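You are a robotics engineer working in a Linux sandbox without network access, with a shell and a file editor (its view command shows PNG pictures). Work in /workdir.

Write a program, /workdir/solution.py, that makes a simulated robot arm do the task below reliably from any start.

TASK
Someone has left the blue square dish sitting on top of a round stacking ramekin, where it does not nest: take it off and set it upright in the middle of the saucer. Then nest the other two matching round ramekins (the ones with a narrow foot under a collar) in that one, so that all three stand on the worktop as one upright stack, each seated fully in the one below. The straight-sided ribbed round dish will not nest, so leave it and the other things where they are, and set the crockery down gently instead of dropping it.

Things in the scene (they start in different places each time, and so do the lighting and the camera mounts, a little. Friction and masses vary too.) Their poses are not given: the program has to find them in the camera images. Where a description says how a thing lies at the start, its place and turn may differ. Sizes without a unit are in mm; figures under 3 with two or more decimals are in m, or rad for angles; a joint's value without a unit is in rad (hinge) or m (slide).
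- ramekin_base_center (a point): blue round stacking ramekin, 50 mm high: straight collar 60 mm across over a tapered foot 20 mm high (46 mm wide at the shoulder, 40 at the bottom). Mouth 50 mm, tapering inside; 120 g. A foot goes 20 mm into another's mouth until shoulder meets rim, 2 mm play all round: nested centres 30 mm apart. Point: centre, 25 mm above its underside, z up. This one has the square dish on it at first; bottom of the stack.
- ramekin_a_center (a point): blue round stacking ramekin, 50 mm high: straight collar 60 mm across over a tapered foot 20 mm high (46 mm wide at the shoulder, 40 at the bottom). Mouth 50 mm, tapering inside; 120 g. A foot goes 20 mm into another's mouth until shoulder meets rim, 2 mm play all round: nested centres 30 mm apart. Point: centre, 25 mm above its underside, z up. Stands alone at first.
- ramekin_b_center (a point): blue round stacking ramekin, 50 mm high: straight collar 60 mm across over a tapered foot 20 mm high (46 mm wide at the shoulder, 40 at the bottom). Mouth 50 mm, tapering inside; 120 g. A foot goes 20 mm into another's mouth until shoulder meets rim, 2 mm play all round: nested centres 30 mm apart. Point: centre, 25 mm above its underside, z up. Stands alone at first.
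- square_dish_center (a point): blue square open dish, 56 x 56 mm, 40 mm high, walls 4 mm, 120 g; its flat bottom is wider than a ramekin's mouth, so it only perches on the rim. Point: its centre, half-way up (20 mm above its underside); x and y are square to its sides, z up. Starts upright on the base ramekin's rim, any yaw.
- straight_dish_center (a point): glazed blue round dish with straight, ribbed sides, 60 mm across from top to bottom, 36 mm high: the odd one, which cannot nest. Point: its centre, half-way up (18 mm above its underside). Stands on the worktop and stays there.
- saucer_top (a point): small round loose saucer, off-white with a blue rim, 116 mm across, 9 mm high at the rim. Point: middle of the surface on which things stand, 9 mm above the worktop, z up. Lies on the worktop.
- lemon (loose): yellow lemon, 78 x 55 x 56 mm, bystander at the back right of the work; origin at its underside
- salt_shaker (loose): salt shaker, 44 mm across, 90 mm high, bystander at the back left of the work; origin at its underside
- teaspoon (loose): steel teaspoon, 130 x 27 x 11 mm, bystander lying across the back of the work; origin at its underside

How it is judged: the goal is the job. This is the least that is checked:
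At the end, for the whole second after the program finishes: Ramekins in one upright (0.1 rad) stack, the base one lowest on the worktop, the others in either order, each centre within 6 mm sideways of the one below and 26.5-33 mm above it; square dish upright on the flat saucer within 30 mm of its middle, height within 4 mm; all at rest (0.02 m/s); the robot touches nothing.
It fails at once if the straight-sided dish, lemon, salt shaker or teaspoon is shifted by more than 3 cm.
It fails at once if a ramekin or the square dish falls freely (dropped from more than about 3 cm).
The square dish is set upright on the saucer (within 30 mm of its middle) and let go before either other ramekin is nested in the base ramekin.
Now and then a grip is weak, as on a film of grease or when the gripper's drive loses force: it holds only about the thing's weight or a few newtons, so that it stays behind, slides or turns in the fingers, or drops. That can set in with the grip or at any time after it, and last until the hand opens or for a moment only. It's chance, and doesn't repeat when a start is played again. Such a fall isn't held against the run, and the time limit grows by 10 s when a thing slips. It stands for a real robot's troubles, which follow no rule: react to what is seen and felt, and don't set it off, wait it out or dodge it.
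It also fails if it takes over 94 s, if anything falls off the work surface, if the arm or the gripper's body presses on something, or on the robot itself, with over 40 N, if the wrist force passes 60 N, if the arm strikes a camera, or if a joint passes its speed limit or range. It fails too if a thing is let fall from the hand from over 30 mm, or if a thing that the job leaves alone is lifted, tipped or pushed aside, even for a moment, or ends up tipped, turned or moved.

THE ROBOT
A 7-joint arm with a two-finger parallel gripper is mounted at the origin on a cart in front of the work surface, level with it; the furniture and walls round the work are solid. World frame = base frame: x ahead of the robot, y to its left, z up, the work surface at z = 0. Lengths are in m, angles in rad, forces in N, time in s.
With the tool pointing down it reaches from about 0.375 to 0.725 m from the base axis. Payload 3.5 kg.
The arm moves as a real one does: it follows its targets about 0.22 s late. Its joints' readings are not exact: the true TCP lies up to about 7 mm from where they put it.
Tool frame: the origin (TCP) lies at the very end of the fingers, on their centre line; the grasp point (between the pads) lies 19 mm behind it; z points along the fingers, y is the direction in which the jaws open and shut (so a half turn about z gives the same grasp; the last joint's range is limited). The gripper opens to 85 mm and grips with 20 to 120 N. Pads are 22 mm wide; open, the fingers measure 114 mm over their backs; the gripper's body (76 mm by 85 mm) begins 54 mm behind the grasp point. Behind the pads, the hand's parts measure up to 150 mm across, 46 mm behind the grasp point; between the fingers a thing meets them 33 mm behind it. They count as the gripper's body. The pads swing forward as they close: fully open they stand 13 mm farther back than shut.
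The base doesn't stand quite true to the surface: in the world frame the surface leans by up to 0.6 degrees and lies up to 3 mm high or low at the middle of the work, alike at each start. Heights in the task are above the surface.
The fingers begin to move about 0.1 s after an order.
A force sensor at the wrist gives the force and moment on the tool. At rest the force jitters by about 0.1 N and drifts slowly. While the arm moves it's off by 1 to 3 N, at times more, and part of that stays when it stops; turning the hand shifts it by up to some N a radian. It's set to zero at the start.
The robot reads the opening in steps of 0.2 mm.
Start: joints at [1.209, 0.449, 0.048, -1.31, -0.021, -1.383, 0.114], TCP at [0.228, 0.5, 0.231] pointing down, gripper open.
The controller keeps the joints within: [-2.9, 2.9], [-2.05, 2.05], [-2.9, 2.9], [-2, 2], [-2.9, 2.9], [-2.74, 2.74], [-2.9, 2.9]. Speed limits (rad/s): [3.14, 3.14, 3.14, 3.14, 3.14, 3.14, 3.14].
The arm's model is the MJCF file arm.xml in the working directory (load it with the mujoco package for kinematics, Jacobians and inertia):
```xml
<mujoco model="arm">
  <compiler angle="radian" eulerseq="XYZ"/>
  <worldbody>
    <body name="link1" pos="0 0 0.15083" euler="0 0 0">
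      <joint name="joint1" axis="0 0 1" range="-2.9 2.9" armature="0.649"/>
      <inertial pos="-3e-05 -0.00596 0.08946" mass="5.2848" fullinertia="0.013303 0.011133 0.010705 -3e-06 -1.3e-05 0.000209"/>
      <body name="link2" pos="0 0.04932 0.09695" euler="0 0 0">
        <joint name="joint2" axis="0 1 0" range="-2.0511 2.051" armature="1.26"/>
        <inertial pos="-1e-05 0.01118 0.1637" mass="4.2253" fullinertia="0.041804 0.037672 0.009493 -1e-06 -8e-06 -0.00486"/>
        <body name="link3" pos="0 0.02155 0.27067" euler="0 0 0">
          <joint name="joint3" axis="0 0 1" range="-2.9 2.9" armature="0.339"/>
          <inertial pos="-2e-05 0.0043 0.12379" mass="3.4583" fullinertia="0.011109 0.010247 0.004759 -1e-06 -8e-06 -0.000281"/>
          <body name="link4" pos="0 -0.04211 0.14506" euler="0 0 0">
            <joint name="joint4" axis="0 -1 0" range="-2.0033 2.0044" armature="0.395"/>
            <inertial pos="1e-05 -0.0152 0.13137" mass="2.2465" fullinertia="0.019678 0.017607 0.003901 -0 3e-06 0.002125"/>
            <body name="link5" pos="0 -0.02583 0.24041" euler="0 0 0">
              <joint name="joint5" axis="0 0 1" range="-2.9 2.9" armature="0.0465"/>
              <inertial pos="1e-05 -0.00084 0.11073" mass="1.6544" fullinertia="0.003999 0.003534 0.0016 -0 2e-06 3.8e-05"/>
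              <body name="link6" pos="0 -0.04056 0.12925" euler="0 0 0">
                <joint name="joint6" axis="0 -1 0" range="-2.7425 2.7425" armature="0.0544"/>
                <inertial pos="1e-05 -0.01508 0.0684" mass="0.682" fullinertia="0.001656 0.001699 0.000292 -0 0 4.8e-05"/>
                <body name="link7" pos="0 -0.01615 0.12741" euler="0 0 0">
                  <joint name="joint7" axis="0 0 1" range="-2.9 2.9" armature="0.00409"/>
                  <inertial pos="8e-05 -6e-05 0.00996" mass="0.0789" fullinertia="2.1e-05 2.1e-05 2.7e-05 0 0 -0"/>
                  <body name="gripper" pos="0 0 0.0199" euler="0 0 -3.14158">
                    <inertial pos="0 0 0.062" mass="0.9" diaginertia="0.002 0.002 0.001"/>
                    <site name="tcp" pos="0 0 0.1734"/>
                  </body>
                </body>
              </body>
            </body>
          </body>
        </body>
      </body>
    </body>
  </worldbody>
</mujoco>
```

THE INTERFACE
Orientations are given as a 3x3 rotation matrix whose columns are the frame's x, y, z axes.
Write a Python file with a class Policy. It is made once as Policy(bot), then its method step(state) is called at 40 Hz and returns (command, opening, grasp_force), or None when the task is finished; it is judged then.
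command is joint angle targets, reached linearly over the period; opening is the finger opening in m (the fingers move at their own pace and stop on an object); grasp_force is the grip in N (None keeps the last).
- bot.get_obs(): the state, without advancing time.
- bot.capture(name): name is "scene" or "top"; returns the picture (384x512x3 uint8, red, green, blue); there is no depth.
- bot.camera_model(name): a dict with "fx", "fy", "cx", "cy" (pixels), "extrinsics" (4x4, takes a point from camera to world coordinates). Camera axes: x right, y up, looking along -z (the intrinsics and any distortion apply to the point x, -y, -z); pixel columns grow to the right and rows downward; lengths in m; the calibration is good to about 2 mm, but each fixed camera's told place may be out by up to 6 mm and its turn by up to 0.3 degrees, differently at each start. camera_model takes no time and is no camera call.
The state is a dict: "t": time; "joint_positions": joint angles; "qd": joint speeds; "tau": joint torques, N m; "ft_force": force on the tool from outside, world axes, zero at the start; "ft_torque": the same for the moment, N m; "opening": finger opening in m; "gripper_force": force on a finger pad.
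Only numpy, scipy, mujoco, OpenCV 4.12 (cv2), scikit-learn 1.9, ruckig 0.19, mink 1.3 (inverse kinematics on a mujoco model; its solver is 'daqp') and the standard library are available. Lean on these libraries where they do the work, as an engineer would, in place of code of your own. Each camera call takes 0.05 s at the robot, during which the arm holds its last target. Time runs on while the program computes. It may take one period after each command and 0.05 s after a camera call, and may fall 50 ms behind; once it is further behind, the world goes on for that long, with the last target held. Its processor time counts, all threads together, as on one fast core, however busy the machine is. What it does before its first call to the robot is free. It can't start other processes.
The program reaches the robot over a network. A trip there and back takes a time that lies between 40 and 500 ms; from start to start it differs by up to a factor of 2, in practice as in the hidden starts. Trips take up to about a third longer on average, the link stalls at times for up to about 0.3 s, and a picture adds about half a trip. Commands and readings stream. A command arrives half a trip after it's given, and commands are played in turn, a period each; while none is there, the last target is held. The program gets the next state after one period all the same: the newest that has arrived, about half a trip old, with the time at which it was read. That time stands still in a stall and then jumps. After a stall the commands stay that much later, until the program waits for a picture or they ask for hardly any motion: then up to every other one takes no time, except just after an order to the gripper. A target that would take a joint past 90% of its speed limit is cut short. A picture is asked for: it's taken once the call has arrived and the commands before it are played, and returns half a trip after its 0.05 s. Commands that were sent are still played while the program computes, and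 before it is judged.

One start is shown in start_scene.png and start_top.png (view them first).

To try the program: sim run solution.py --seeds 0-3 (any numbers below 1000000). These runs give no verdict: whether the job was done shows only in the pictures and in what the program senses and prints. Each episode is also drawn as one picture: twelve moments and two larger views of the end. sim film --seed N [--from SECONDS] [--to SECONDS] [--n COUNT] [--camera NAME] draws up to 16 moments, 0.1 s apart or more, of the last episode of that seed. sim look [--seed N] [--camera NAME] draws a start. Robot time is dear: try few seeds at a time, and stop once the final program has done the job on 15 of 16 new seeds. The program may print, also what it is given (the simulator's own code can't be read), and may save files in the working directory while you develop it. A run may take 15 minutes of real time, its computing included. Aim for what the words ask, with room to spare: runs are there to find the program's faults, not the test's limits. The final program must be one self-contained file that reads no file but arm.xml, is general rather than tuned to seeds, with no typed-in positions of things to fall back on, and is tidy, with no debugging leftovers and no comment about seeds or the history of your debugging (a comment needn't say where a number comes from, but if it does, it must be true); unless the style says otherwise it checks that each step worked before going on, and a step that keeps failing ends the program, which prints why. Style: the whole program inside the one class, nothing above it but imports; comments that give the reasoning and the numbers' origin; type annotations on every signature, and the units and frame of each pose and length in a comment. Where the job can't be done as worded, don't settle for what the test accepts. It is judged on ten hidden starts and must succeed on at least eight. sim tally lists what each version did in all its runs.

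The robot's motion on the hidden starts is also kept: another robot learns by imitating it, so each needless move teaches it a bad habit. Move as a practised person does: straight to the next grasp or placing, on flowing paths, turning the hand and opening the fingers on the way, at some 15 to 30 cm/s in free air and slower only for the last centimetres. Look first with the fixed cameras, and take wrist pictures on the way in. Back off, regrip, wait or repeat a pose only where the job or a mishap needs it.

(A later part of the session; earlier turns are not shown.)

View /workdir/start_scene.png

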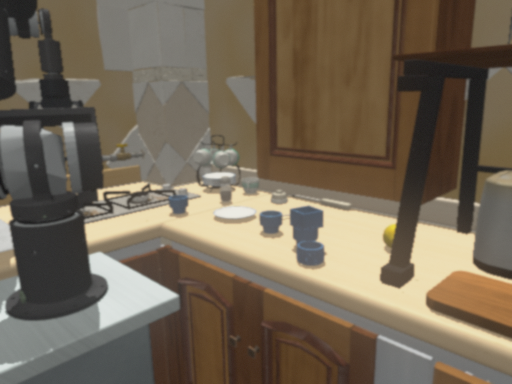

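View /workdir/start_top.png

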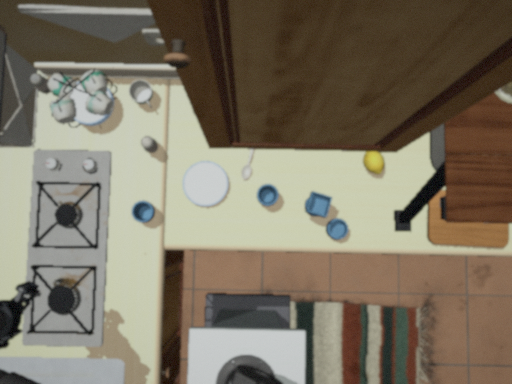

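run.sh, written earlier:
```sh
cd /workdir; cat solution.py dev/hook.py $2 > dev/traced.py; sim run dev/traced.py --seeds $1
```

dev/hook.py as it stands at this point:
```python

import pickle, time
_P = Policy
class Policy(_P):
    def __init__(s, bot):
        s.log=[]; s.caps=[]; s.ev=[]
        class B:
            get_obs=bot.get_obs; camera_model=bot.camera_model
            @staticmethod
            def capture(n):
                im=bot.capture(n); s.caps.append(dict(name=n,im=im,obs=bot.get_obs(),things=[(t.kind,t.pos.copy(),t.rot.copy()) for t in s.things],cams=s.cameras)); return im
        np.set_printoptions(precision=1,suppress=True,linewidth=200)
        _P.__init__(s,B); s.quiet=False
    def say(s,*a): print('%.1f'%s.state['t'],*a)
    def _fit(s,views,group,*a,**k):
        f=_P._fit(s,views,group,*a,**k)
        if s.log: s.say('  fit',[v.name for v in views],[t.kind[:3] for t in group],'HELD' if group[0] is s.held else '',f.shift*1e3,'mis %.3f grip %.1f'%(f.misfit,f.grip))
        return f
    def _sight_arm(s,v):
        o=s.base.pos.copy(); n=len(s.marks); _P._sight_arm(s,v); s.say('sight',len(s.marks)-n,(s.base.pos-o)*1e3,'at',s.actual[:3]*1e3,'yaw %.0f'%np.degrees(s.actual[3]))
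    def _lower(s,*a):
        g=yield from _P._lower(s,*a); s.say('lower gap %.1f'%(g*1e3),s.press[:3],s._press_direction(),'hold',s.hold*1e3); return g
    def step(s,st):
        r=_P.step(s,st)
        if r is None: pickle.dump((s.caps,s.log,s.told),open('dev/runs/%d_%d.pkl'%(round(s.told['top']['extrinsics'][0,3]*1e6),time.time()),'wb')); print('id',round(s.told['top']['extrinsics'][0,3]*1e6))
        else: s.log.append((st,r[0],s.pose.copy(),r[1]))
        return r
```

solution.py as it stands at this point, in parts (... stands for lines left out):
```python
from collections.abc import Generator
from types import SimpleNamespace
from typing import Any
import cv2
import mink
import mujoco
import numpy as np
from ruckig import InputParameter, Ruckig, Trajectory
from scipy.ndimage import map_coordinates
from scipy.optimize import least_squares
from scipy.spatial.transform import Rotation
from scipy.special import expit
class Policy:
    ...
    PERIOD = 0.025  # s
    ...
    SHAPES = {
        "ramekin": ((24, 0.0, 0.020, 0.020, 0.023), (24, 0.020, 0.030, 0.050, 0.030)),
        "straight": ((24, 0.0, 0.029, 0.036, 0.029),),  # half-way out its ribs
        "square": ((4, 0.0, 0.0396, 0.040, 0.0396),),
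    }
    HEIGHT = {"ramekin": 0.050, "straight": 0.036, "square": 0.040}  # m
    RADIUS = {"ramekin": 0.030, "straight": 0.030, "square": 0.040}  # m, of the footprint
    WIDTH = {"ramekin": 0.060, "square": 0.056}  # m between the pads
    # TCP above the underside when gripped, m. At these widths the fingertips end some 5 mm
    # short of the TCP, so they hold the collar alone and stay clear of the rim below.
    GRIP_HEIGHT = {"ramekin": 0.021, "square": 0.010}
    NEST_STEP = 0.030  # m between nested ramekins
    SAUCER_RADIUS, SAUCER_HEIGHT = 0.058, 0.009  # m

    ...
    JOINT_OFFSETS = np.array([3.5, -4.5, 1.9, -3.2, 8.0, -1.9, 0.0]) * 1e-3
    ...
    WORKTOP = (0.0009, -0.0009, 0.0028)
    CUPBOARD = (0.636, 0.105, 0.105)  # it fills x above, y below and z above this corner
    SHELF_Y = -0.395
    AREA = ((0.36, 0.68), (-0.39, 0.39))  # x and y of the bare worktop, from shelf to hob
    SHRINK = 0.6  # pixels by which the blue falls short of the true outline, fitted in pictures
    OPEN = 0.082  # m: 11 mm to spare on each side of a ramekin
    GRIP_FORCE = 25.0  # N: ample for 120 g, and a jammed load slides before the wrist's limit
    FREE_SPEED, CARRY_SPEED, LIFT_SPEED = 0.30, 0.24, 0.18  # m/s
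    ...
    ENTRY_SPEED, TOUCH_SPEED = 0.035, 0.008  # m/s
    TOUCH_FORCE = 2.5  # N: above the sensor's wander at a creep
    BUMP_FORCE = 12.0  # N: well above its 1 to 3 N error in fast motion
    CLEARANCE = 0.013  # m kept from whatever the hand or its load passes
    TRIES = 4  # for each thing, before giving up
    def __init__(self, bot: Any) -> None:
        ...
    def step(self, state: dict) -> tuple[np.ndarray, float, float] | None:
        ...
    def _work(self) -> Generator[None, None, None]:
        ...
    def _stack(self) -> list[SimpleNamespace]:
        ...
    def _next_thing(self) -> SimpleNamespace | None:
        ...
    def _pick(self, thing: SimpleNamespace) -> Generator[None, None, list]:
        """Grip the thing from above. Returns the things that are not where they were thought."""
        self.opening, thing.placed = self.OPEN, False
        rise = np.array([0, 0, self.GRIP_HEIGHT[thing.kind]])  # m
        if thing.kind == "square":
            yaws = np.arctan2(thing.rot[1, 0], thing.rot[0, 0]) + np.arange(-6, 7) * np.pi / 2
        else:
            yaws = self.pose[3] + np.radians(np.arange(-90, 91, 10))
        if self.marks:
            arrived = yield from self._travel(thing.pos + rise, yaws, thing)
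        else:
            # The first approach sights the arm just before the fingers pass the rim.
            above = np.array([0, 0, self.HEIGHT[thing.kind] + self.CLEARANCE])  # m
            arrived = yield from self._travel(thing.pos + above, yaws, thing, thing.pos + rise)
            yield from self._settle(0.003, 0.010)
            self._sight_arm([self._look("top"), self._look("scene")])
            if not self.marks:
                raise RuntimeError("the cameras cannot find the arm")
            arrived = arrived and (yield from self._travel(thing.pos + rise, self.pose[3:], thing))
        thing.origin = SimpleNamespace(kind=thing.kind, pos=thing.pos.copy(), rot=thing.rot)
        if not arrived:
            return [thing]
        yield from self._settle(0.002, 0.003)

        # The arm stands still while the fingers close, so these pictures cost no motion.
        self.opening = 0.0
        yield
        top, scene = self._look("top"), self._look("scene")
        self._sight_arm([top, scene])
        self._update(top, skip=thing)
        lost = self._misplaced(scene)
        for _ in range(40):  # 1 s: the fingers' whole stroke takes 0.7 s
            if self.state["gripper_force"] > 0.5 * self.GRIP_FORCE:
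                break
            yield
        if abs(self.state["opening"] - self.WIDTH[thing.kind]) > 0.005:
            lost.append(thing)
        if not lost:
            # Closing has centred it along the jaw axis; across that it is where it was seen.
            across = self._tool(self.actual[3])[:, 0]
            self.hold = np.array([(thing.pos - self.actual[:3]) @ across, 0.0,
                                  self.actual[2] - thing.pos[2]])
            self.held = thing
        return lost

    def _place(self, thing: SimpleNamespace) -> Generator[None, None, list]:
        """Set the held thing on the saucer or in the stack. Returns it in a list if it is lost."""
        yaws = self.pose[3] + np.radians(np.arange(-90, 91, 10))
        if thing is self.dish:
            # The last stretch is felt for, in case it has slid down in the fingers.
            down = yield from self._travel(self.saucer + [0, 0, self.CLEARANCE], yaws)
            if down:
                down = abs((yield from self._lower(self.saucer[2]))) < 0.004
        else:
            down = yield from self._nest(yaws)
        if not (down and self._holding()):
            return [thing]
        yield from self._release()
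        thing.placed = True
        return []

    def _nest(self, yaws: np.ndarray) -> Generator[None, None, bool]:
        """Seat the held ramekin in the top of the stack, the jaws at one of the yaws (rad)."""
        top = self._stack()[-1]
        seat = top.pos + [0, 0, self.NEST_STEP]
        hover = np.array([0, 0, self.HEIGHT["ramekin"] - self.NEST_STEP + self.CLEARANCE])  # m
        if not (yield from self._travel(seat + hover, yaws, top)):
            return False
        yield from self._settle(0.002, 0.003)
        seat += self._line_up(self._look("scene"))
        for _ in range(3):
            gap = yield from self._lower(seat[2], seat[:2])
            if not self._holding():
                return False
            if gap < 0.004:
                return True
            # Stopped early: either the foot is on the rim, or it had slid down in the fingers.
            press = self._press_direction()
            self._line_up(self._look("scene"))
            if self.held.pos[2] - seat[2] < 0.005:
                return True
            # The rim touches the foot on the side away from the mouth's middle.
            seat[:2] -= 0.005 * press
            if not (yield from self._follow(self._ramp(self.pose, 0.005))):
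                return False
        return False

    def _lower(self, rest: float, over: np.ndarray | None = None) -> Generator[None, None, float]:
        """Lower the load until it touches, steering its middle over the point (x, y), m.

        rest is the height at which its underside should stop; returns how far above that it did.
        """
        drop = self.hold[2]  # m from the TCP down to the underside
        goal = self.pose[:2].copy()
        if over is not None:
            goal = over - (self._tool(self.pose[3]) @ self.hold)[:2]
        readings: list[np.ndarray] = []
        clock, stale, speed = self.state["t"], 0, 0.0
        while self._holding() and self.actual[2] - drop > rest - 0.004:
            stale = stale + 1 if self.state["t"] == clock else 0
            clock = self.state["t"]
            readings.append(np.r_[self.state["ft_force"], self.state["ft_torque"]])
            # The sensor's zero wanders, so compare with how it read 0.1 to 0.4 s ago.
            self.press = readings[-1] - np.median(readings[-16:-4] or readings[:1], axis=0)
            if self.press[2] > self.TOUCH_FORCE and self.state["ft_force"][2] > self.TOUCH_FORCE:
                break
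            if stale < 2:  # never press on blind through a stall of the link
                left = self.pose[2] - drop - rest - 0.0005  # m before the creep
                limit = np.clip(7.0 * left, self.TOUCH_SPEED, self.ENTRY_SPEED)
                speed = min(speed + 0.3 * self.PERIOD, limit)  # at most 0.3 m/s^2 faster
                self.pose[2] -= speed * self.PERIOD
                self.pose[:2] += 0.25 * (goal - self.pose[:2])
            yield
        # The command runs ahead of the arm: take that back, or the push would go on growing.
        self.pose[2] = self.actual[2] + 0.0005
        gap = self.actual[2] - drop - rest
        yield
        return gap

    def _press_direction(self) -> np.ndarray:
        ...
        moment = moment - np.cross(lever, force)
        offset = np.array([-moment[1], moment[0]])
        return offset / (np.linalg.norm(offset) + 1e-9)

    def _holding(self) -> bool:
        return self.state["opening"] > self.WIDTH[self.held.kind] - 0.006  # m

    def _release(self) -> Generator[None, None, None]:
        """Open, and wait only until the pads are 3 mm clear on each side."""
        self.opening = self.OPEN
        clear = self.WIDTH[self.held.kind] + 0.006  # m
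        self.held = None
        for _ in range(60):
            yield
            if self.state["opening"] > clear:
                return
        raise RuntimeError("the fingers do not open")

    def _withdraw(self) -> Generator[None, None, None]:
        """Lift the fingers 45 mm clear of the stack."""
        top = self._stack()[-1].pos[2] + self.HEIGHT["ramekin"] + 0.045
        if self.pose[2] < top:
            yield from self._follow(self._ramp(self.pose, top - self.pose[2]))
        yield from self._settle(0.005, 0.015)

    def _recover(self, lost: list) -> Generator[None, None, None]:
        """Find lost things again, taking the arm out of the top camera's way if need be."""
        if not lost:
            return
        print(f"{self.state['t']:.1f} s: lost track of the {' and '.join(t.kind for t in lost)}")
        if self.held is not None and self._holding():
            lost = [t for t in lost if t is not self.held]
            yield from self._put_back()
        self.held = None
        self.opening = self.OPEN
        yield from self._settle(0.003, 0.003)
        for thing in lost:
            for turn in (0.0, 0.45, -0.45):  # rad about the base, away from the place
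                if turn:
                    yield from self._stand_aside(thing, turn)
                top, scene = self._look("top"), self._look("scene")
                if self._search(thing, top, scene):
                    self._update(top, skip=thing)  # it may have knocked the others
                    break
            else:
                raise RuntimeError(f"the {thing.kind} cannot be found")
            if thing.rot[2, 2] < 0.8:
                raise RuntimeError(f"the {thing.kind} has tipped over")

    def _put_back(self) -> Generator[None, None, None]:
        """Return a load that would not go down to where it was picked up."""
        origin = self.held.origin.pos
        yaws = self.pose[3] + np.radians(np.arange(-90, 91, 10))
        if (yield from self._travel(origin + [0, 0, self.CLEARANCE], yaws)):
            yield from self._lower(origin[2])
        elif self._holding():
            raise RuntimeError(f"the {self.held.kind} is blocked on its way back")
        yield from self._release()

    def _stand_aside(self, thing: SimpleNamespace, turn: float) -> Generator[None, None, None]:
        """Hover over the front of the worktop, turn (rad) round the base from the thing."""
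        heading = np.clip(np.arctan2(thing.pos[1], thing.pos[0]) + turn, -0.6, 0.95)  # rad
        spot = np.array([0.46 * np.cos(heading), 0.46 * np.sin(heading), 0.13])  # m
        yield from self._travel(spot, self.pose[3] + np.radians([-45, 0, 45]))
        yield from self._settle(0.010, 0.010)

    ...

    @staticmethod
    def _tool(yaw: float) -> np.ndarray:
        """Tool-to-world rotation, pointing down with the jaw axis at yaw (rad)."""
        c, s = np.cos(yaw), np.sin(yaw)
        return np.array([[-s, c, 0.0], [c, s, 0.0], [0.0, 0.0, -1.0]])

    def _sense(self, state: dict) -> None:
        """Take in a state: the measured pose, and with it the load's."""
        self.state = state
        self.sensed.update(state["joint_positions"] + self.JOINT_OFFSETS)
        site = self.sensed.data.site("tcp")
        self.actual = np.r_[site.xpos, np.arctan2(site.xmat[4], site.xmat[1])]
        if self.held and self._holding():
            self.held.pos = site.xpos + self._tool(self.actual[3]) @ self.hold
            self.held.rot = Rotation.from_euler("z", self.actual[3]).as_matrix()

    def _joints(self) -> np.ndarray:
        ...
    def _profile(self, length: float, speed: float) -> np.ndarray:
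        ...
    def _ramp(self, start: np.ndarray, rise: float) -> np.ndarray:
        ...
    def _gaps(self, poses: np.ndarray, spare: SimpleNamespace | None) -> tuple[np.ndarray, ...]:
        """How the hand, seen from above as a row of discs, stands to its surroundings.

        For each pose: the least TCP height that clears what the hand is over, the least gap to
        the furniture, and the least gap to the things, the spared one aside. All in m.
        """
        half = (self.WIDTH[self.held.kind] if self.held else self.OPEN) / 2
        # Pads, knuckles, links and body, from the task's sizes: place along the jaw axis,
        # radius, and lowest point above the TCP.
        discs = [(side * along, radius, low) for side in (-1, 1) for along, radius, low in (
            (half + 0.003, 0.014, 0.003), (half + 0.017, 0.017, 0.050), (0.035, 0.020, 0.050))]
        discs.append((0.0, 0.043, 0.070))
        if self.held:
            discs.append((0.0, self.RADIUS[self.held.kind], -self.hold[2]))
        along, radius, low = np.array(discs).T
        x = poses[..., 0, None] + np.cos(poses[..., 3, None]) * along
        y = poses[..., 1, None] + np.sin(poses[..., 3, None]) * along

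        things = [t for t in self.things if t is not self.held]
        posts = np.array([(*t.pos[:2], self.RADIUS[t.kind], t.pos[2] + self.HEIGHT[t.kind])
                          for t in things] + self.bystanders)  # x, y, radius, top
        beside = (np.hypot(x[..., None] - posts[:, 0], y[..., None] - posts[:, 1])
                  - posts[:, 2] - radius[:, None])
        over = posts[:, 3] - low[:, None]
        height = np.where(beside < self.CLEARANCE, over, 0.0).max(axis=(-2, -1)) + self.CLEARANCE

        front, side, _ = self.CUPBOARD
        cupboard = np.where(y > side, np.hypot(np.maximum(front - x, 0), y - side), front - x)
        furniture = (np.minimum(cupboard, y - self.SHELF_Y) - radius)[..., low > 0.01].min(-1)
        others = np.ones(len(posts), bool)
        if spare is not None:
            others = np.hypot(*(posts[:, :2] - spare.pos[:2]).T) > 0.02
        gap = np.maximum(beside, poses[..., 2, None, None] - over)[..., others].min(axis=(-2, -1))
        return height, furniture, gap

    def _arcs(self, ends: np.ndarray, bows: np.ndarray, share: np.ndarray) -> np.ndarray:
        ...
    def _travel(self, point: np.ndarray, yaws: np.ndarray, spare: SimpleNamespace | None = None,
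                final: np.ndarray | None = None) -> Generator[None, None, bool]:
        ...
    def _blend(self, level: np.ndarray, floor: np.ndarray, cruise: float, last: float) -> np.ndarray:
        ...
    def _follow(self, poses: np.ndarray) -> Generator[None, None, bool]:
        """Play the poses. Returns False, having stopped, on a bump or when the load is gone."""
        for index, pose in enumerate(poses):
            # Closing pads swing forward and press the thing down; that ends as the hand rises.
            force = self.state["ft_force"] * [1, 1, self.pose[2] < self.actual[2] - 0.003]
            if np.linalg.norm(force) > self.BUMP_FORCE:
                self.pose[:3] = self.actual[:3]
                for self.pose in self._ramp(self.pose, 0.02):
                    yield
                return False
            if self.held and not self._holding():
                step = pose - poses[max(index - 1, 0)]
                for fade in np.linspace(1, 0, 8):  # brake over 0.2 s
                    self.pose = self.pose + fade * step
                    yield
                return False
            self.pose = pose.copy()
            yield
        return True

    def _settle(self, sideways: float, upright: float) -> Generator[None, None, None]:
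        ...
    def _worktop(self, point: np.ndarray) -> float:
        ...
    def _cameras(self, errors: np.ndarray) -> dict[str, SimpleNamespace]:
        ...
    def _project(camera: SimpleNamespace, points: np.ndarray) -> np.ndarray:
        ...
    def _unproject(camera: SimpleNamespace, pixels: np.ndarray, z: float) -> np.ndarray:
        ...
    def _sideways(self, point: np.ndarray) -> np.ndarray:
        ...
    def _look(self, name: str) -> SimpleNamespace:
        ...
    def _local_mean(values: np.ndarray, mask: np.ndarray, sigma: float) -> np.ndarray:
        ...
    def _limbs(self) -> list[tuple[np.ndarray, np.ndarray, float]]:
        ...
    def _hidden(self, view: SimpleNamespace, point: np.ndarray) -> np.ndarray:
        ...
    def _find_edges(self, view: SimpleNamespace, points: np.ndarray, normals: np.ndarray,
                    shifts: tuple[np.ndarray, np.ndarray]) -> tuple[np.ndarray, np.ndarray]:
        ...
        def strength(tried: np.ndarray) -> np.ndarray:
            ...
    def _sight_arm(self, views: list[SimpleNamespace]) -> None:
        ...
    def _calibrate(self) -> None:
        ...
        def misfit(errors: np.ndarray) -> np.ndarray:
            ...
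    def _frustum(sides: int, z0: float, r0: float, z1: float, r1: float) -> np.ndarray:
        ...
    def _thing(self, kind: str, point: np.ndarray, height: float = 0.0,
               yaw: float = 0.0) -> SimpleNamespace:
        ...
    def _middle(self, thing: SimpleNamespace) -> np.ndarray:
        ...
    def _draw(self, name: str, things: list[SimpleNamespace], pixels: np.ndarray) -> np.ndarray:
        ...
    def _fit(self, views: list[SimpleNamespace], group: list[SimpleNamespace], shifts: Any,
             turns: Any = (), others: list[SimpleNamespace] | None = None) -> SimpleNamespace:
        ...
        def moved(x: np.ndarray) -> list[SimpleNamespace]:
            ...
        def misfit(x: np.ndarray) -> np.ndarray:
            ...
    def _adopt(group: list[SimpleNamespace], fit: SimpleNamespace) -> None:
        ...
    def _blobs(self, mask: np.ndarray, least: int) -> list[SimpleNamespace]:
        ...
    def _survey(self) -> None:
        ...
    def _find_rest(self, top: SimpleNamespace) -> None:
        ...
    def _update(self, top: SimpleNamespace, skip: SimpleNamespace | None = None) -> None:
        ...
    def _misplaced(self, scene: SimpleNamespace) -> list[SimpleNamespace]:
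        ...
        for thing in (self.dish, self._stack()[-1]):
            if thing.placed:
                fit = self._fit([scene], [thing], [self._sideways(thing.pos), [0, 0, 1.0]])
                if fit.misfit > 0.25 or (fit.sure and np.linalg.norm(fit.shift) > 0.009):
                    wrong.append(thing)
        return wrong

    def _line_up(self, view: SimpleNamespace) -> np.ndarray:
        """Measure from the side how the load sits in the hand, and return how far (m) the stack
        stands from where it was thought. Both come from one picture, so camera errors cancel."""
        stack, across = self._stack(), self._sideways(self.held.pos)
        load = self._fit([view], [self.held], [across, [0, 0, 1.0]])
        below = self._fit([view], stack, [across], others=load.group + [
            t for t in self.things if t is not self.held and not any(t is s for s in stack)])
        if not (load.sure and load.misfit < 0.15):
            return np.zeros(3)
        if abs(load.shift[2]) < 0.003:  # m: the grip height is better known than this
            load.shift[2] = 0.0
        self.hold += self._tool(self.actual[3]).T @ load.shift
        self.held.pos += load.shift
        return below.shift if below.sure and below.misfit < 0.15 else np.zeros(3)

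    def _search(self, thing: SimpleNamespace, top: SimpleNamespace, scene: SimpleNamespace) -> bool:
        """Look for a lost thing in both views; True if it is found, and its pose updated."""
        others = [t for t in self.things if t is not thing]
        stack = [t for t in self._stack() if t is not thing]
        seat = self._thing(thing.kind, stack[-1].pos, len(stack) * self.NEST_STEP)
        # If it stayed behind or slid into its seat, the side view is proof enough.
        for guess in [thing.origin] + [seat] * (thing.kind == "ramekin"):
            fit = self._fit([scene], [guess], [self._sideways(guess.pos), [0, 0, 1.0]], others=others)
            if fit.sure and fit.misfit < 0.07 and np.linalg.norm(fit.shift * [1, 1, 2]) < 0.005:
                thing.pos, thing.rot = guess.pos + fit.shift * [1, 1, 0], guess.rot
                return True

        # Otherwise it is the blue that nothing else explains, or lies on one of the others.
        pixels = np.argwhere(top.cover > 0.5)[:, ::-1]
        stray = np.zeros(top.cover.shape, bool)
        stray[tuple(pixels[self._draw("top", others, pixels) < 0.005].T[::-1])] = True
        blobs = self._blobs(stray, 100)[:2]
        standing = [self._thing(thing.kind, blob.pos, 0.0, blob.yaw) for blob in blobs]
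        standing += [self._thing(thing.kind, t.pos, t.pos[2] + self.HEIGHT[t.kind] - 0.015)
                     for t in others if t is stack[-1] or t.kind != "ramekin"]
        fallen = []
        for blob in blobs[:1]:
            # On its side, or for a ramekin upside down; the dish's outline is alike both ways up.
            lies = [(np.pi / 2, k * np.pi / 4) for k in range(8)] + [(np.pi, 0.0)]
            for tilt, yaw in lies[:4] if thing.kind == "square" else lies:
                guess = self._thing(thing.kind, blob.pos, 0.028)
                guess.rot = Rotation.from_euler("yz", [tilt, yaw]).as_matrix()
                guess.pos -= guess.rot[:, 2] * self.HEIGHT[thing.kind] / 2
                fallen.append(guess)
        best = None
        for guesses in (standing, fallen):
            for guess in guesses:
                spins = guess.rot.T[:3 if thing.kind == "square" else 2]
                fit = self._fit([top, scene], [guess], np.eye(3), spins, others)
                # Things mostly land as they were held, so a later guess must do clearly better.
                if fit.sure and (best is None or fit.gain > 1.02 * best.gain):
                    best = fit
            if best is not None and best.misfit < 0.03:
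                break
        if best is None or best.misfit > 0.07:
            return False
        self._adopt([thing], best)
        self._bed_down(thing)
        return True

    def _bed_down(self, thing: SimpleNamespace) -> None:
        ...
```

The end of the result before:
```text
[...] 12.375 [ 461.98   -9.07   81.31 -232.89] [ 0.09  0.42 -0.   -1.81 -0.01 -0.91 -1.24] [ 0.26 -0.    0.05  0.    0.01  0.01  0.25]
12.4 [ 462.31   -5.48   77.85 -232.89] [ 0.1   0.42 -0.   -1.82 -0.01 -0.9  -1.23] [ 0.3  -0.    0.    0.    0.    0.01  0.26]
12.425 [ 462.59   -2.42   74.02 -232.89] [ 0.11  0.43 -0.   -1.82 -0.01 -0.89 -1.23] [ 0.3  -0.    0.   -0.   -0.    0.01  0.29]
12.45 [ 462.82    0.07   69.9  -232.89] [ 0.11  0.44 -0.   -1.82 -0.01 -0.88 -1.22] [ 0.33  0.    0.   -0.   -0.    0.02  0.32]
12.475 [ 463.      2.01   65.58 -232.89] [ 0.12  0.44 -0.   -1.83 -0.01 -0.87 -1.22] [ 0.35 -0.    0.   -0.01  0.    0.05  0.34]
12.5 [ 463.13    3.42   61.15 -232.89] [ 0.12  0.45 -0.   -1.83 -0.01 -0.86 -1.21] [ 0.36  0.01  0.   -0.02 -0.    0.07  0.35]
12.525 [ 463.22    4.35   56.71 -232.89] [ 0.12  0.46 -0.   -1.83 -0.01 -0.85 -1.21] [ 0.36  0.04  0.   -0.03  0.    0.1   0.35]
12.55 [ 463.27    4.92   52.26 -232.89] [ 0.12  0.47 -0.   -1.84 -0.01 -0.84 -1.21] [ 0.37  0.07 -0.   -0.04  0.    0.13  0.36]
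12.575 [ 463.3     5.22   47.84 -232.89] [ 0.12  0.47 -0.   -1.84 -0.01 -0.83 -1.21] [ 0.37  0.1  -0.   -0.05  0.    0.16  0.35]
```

```bash
cd /workdir; python - <<'E'
s=open('solution.py').read()
def rep(a,b,new):
    global s
    i=s.index(a); j=s.index(b,i) if b else len(s); s=s[:i]+new+s[j:]
def sub(a,b):
    global s
    assert a in s,a; s=s.replace(a,b)
sub('''WIDTH = {"ramekin": 0.060, "square": 0.056}  # m between the pads''','''WIDTH = 0.057  # m: the opening reads 55 to 60 mm on the dish or on a ramekin''')
sub('self.WIDTH[thing.kind]','self.WIDTH')
sub('self.WIDTH[self.held.kind] - 0.006  # m','self.WIDTH - 0.008  # m; empty fingers go on closing')
sub('(self.WIDTH[self.held.kind] if','(self.WIDTH if')
rep('    def _place(','    def _lower','''    def _place(self, thing: SimpleNamespace) -> Generator[None, None, list]:
        """Set the held thing on the saucer or in the stack. Returns it in a list if that fails."""
        if thing is self.dish:
            seat = self.saucer.copy()
            down = yield from self._set_down(seat)
        else:
            top = self._stack()[-1]
            seat = top.pos + [0, 0, self.NEST_STEP]
            down = yield from self._nest(top, seat)
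        if not down:
            return [thing]
        yield from self._release(seat[2])
        thing.placed = True
        return []

    def _set_down(self, spot: np.ndarray) -> Generator[None, None, bool]:
        """Carry the load to a flat spot (m) and feel for it; True if it got there."""
        if (yield from self._travel(spot + [0, 0, self.CLEARANCE], self._any_yaw())):
            yield from self._lower(spot)
            return self._holding()
        return False

    def _nest(self, top: SimpleNamespace, seat: np.ndarray) -> Generator[None, None, bool]:
        """Bring the held ramekin's underside to the seat (m) in the top ramekin; True if seated."""
        above = top.pos + [0, 0, self.HEIGHT["ramekin"] + self.CLEARANCE]
        if not (yield from self._travel(above, self._any_yaw(), top)):
            return False
        yield from self._settle(0.004, 0.020)  # the rest of the lag dies away before the rim
        for _ in range(3):
            gap = yield from self._lower(seat)
            if not self._holding():
                return False
            # A foot on the rim stops 20 mm short, but so may one that slid down in the fingers.
            if gap < 0.010 or gap - self._sag(self._look("scene")) < 0.010:
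                return True
            # The rim meets the foot on the side away from the mouth's middle, 5 mm off or more.
            seat[:2] -= 0.005 * self._press_direction()
            if not (yield from self._follow(self._ramp(self.pose, 0.007))):
                return False
        return False

''')
rep('    def _lower','        readings: list','''    def _lower(self, seat: np.ndarray) -> Generator[None, None, float]:
        """Lower the load's underside toward the seat (m) until it touches, or is 4 mm past.

        Returns how far above the seat it stopped, m.
        """
        goal = seat - self._tool(self.pose[3]) @ self.hold  # of the TCP
''')
sub("self.actual[2] - drop > rest - 0.004","self.actual[2] > goal[2] - 0.004")
sub("self.pose[2] - drop - rest - 0.0005","self.pose[2] - goal[2] - 0.0005")
sub("0.25 * (goal - self.pose[:2])","0.25 * (goal[:2] - self.pose[:2])")
sub("gap = self.actual[2] - drop - rest","gap = self.actual[2] - goal[2]")
rep('    def _release','    def _withdraw','''    def _release(self, rest: float) -> Generator[None, None, None]:
        """Let go of the load, which stands at height rest (m); wait until the pads are clear."""
        thing, self.held, self.opening = self.held, None, self.OPEN
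        thing.pos[2] = rest
        yield
        if thing is self.dish:  # while the fingers open: the base ramekin is now uncovered
            self._update(self._look("top"))
        for _ in range(60):  # 1.5 s
            if self.state["opening"] > self.WIDTH + 0.006:  # m
                return
            yield
        raise RuntimeError("the fingers do not open")

''')
rep('    def _put_back','    def _stand_aside','''    def _put_back(self) -> Generator[None, None, bool]:
        """Return a load that would not go down to where it was picked up; True if that worked."""
        spot = self.held.origin.pos
        if (yield from self._set_down(spot)):
            yield from self._release(spot[2])
            return True
        if self._holding():
            raise RuntimeError(f"the {self.held.kind} is blocked on its way back")
        return False

''')
sub('''        if self.held is not None and self._holding():
            lost = [t for t in lost if t is not self.held]
            yield from self._put_back()
''','''        if self.held and self._holding() and (yield from self._put_back()):
            return
''')
sub('''yaws = self.pose[3] + np.radians(np.arange(-90, 91, 10))
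        if self.marks''','''yaws = self._any_yaw()
        if self.marks''')
sub('''    def _sense(self''','''    def _any_yaw(self) -> np.ndarray:
        """The yaws (rad) to choose from when the thing is round or its yaw is free."""
        return self.pose[3] + np.radians(np.arange(-90, 91, 10))

    def _sense(self''')
sub('''            if self.held and not self._holding():
''','''            if self.held and not self._holding():
                self.held, self.opening = None, self.OPEN
''')
sub('''        if self._holding():
            raise''','''        if self.held and self._holding():
            raise''')
rep('    def _line_up','    def _search','''    def _sag(self, scene: SimpleNamespace) -> float:
        """How far (m) the load is seen to have slid down in the fingers, which is then allowed for."""
        fit = self._fit([scene], [self.held], [self._sideways(self.held.pos), [0, 0, 1.0]])
        # The side view's heights are good to 3 mm.
        sag = -fit.shift[2] if fit.sure and fit.misfit < 0.1 and fit.shift[2] < -0.004 else 0.0
        self.hold[2] += sag
        return sag

''')
open('solution.py','w').write(s)
E
cat > dev/fault.py <<'E'

_Q = Policy
class Policy(_Q):
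    PLAN = {0:('drop','ramekin',.55,1),1:('drop','square',.5,1),2:('off',(.007,0)),3:('drop','ramekin',.5,2),4:('off',(-.004,-.006)),5:('drop','ramekin',.93,1)}
    def __init__(s,bot):
        _Q.__init__(s,bot); s.n=0; s.done=False; s.force=0
        s.plan=s.PLAN[int(open('dev/which').read().split()[round(s.told['top']['extrinsics'][0,3]*1e6)%len(open('dev/which').read().split())])]; print(s.plan)
    def _nest(s,top,seat):
        if s.plan[0]=='off': seat[:2]+=s.plan[1]
        return (yield from _Q._nest(s,top,seat))
    def _follow(s,poses):
        if s.held and s.plan[0]=='drop' and s.held.kind==s.plan[1] and len(poses)>25:
            s.n+=1
            if s.n==s.plan[3]: s.when=len(s.log)+int(len(poses)*s.plan[2])
        return (yield from _Q._follow(s,poses))
    when=-99
    def _search(s,t,*a):
        r=_Q._search(s,t,*a); s.say('search',r,t.pos*1e3,t.rot[:,2]); return r
    def step(s,st):
        r=_Q.step(s,st)
        if r and 0<=len(s.log)-s.when<5: s.say('inject',s.held and s.held.pos*1e3); return r[0],.066,r[2]
        return r
E
sed -i "s/        if s.log: s.say('  fit'/        if s.log and (len(views)>1 or f.misfit>.05 or abs(f.shift).max()>.0015): s.say('  fit'/" dev/hook.py
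echo 0 > dev/which; sh dev/run.sh 10-11 dev/fault.py; echo 1 > dev/which; sh dev/run.sh 12 dev/fault.py;  echo 2 > dev/which; sh dev/run.sh 13 dev/fault.py
```

```text
seed 10: ran (22.04 s, 0.17 s of it while the program computed)
  peaks (forces smoothed over 0.04 s; joint_speed as a share of its limit): {'wrist_N': 12.74, 'joint_speed': 0.51}
  printed:
    ('drop', 'ramekin', 0.55, 1)
    3.1 sight 2 [ 0.  -0.6  0. ] at [441.2  47.9 104.5] yaw -5
    4.2 sight 2 [-0.5  0.5  0. ] at [441.2  47.3  61. ] yaw -5
    6.7 lower gap -0.2 [ 0.2 -0.7  4.8] [-1.   0.2] hold [ 0.7  0.  10.4]
    9.1 sight 2 [ 0.5 -0.3  0. ] at [ 505.1 -241.5   21.2] yaw -5
    10.2 inject [ 489.5 -168.4   68. ]
    10.2 inject [ 488.2 -162.8   68.5]
    10.2 inject [ 487.  -157.1   68.9]
    10.3 inject [ 485.7 -151.4   69.3]
    10.3 inject [ 484.4 -145.7   69.6]
    13.3 lower gap -4.2 [ 0.1  0.1 -0.1] [-0.1 -1. ] hold [-0.4  0.  21.4]
    15.8 sight 2 [0.  0.3 0. ] at [519.3 174.4  22.4] yaw -5
    15.8   fit ['top'] ['ram', 'ram']  [ -1.1 -21.7   0. ] mis 0.004 grip 6.2
    15.8   fit ['scene'] ['ram']  [ -0.2   0.2 -28. ] mis 0.042 grip 2.5
    19.5 lower gap -4.2 [0.3 0.1 0.4] [-1.  -0.3] hold [ 0.9  0.  21.6]
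    20.7   fit ['scene'] ['ram']  [  0.1  -0.  -30. ] mis 0.107 grip 3.1
    Done at 20.7 s
    id 393938
seed 11: ran (28.59 s, 0.6 s of it while the program computed)
  peaks (forces smoothed over 0.04 s; joint_speed as a share of its limit): {'wrist_N': 15.54, 'joint_speed': 0.33}
  printed:
    ('drop', 'ramekin', 0.55, 1)
    3.5 sight 2 [6.7 1.7 0. ] at [451.6 -87.6 103.8] yaw 8
    4.8 sight 2 [0.2 0.  0. ] at [458.8 -85.3  60.5] yaw 8
    7.3 lower gap -0.2 [0.6 0.7 6.3] [-1.  0.] hold [-0.5  0.  10.3]
    10.4 sight 2 [ 0.4 -0.1  0. ] at [421.7  68.   22. ] yaw 8
    11.1 inject [424.2  57.3  37.6]
    11.1 inject [425.1  54.3  41.2]
    11.1 inject [426.   51.   44.6]
    11.2 inject [427.   47.3  47.8]
    11.2 inject [428.1  43.3  50.8]
    11.7 s: lost track of the ramekin
    12.3   fit ['scene'] ['ram']  [ 40.2 -32.2 -11. ] mis 0.015 grip 1.9
    12.3   fit ['scene'] ['ram']  [ -0.    0.  -29.9] mis 0.005 grip 4.5
    12.3   fit ['top', 'scene'] ['ram']  [12.  -2.3  0.3] mis 0.003 grip 0.0
    12.3   fit ['top', 'scene'] ['ram']  [  4.1   8.3 -10.8] mis 0.169 grip 0.0
    12.3   fit ['top', 'scene'] ['ram']  [ -0.    0.  -35.5] mis 0.006 grip 2.3
    12.3   fit ['top', 'scene'] ['ram']  [  0.5   0.3 -38.6] mis 0.009 grip 0.7
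    12.3   fit ['top', 'scene'] ['ram']  [11.7 -2.5 -2.2] mis 0.005 grip 0.0
    12.3   fit ['top', 'scene'] ['ram']  [10.7 -3.6 -1.8] mis 0.004 grip 0.0
    12.3   fit ['top', 'scene'] ['ram']  [  1.4 -14.2   3. ] mis 0.021 grip 0.0
    12.3   fit ['top', 'scene'] ['ram']  [  9.6 -10.5   3.3] mis 0.019 grip 0.0
    12.3   fit ['top', 'scene'] ['ram']  [21.1  3.6  3.3] mis 0.024 grip 0.0
    12.3   fit ['top', 'scene'] ['ram']  [10.8 -4.   6.5] mis 0.020 grip 0.0
    12.3   fit ['top', 'scene'] ['ram']  [ 5.4 -5.4  3. ] mis 0.017 grip 0.0
    12.3   fit ['top', 'scene'] ['ram']  [ 4.  -7.3  3.7] mis 0.020 grip 0.0
    12.3   fit ['top', 'scene'] ['ram']  [ 8.2 -6.8  7.8] mis 0.018 grip 0.0
    12.3 search False [444.  -17.9  68. ] [0. 0. 1.]
    14.6   fit ['scene'] ['ram']  [ 40.2 -32.2 -11. ] mis 0.015 grip 1.9
    14.6   fit ['scene'] ['ram']  [ -0.    0.  -29.9] mis 0.005 grip 4.6
    14.6   fit ['top', 'scene'] ['ram']  [-0.7 -0.  -0. ] mis 0.003 grip 4.8
    14.6   fit ['top', 'scene'] ['ram']  [ -0.4  -0.4 -34.5] mis 0.004 grip 1.1
    14.6   fit ['top', 'scene'] ['ram']  [ -0.    0.  -35.5] mis 0.005 grip 2.2
    14.6   fit ['top', 'scene'] ['ram']  [  2.2   1.9 -41.2] mis 0.008 grip 0.2
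    14.6 search True [438.3   7.9   0.5] [0. 0. 1.]
    16.6 sight 2 [-0.1  0.   0. ] at [411.6 320.4  22.7] yaw 8
    20.8 lower gap -0.2 [-0.   0.6  5.5] [-0.4 -0.9] hold [-0.9  0.  21.3]
    23.1 sight 2 [-0.  0.  0.] at [438.5   8.7  21.8] yaw 8
    26.1 lower gap 0.7 [-0.  -0.2  4.6] [-0.1  1. ] hold [-0.7  0.  21.3]
    Done at 27.3 s
    id 382160
seed 10 drawn, picture: /workdir/pics/film_31_10.png
seed 11 drawn, picture: /workdir/pics/film_31_11.png
2 run
seed 12: ran (29.12 s, 0.19 s of it while the program computed)
  peaks (forces smoothed over 0.04 s; joint_speed as a share of its limit): {'wrist_N': 15.29, 'joint_speed': 0.34}
  printed:
    ('drop', 'square', 0.5, 1)
    4.1 sight 2 [ 2.2 -1.2  0. ] at [ 456.4 -266.8  103.3] yaw 13
    5.3 sight 2 [-0.3 -0.   0. ] at [ 458.9 -268.3   60. ] yaw 13
    6.8 inject [458.1 -89.2  78. ]
    6.9 inject [458.  -82.9  78. ]
    6.9 inject [458.  -76.7  78. ]
    6.9 inject [457.9 -70.6  78. ]
    6.9 inject [457.8 -64.6  78. ]
    7.5 s: lost track of the square
    8.1   fit ['scene'] ['squ']  [ -1.    1.4 -40.9] mis 0.096 grip 6.3
    8.1   fit ['top', 'scene'] ['squ']  [ 0.3 -0.3 -0.4] mis 0.008 grip 7.4
    8.1   fit ['top', 'scene'] ['squ']  [ -1.6  -1.6 -20.3] mis 0.045 grip 4.8
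    8.1   fit ['top', 'scene'] ['squ']  [  0.2   0.1 -23. ] mis 0.067 grip 4.6
    8.1 search True [448.  -37.2   0.4] [0. 0. 1.]
    8.1   fit ['top'] ['ram']  [-1.8 -1.4  0. ] mis 0.001 grip 7.8
    10.0 sight 2 [-0.4  0.3  0. ] at [447.9 -37.9  10.8] yaw 11
    13.0 lower gap 0.7 [0.2 0.2 6.1] [-1.   0.2] hold [ 1.2  0.  10.3]
    15.4 sight 2 [ 0.  -0.1  0. ] at [523.1 193.3  22.3] yaw 11
    15.4   fit ['scene'] ['squ']  [ 1.4 -0.9 -1.6] mis 0.039 grip 5.2
    19.8 lower gap 0.3 [-0.9  0.3  4.7] [-0.2  1. ] hold [-1.5  0.  21.6]
    22.8 sight 2 [0.1 0.  0. ] at [428.9  70.2  22.1] yaw 11
    26.6 lower gap 0.7 [-1.5  0.1  3.2] [0.8 0.6] hold [-0.4  0.  21.5]
    Done at 27.8 s
    id 385914
seed 12 drawn, picture: /workdir/pics/film_32_12.png
1 run
seed 13: ran (24.49 s, 0.11 s of it while the program computed)
  peaks (forces smoothed over 0.04 s; joint_speed as a share of its limit): {'wrist_N': 20.41, 'joint_speed': 0.35}
  printed:
    ('off', (0.007, 0))
    2.3 sight 2 [-1.  -2.5  0. ] at [413.5 285.  105.4] yaw 5
    3.5 sight 2 [-0.2  0.4  0. ] at [412.6 282.1  61.7] yaw 5
    7.6 lower gap -0.7 [0.4 0.4 5.1] [-0.8 -0.5] hold [ 0.9  0.  10.4]
    10.1 sight 1 [-0.1  0.2  0. ] at [ 542.9 -120.6   21.5] yaw 5
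    13.5 lower gap 20.5 [ 0.6 -0.4 11.3] [1.  0.1] hold [ 0.3  0.  21.5]
    13.6   fit ['scene'] ['ram'] HELD [ 3.5 -2.1  1.4] mis 0.015 grip 1.9
    15.3 lower gap 0.8 [-0.2  0.1  5.7] [-1.  0.] hold [ 0.3  0.  21.5]
    17.8 sight 2 [0.1 0.1 0. ] at [567.1 194.7  22.4] yaw 5
    20.2 lower gap 20.5 [-0.8 -1.5 12.5] [0.9 0.4] hold [-1.7  0.  21.6]
    22.0 lower gap 0.8 [-0.3  0.3  4.9] [-0.7  0.7] hold [-1.7  0.  21.6]
    Done at 23.2 s
    id 405023
seed 13 drawn, picture: /workdir/pics/film_33_13.png
1 run
```

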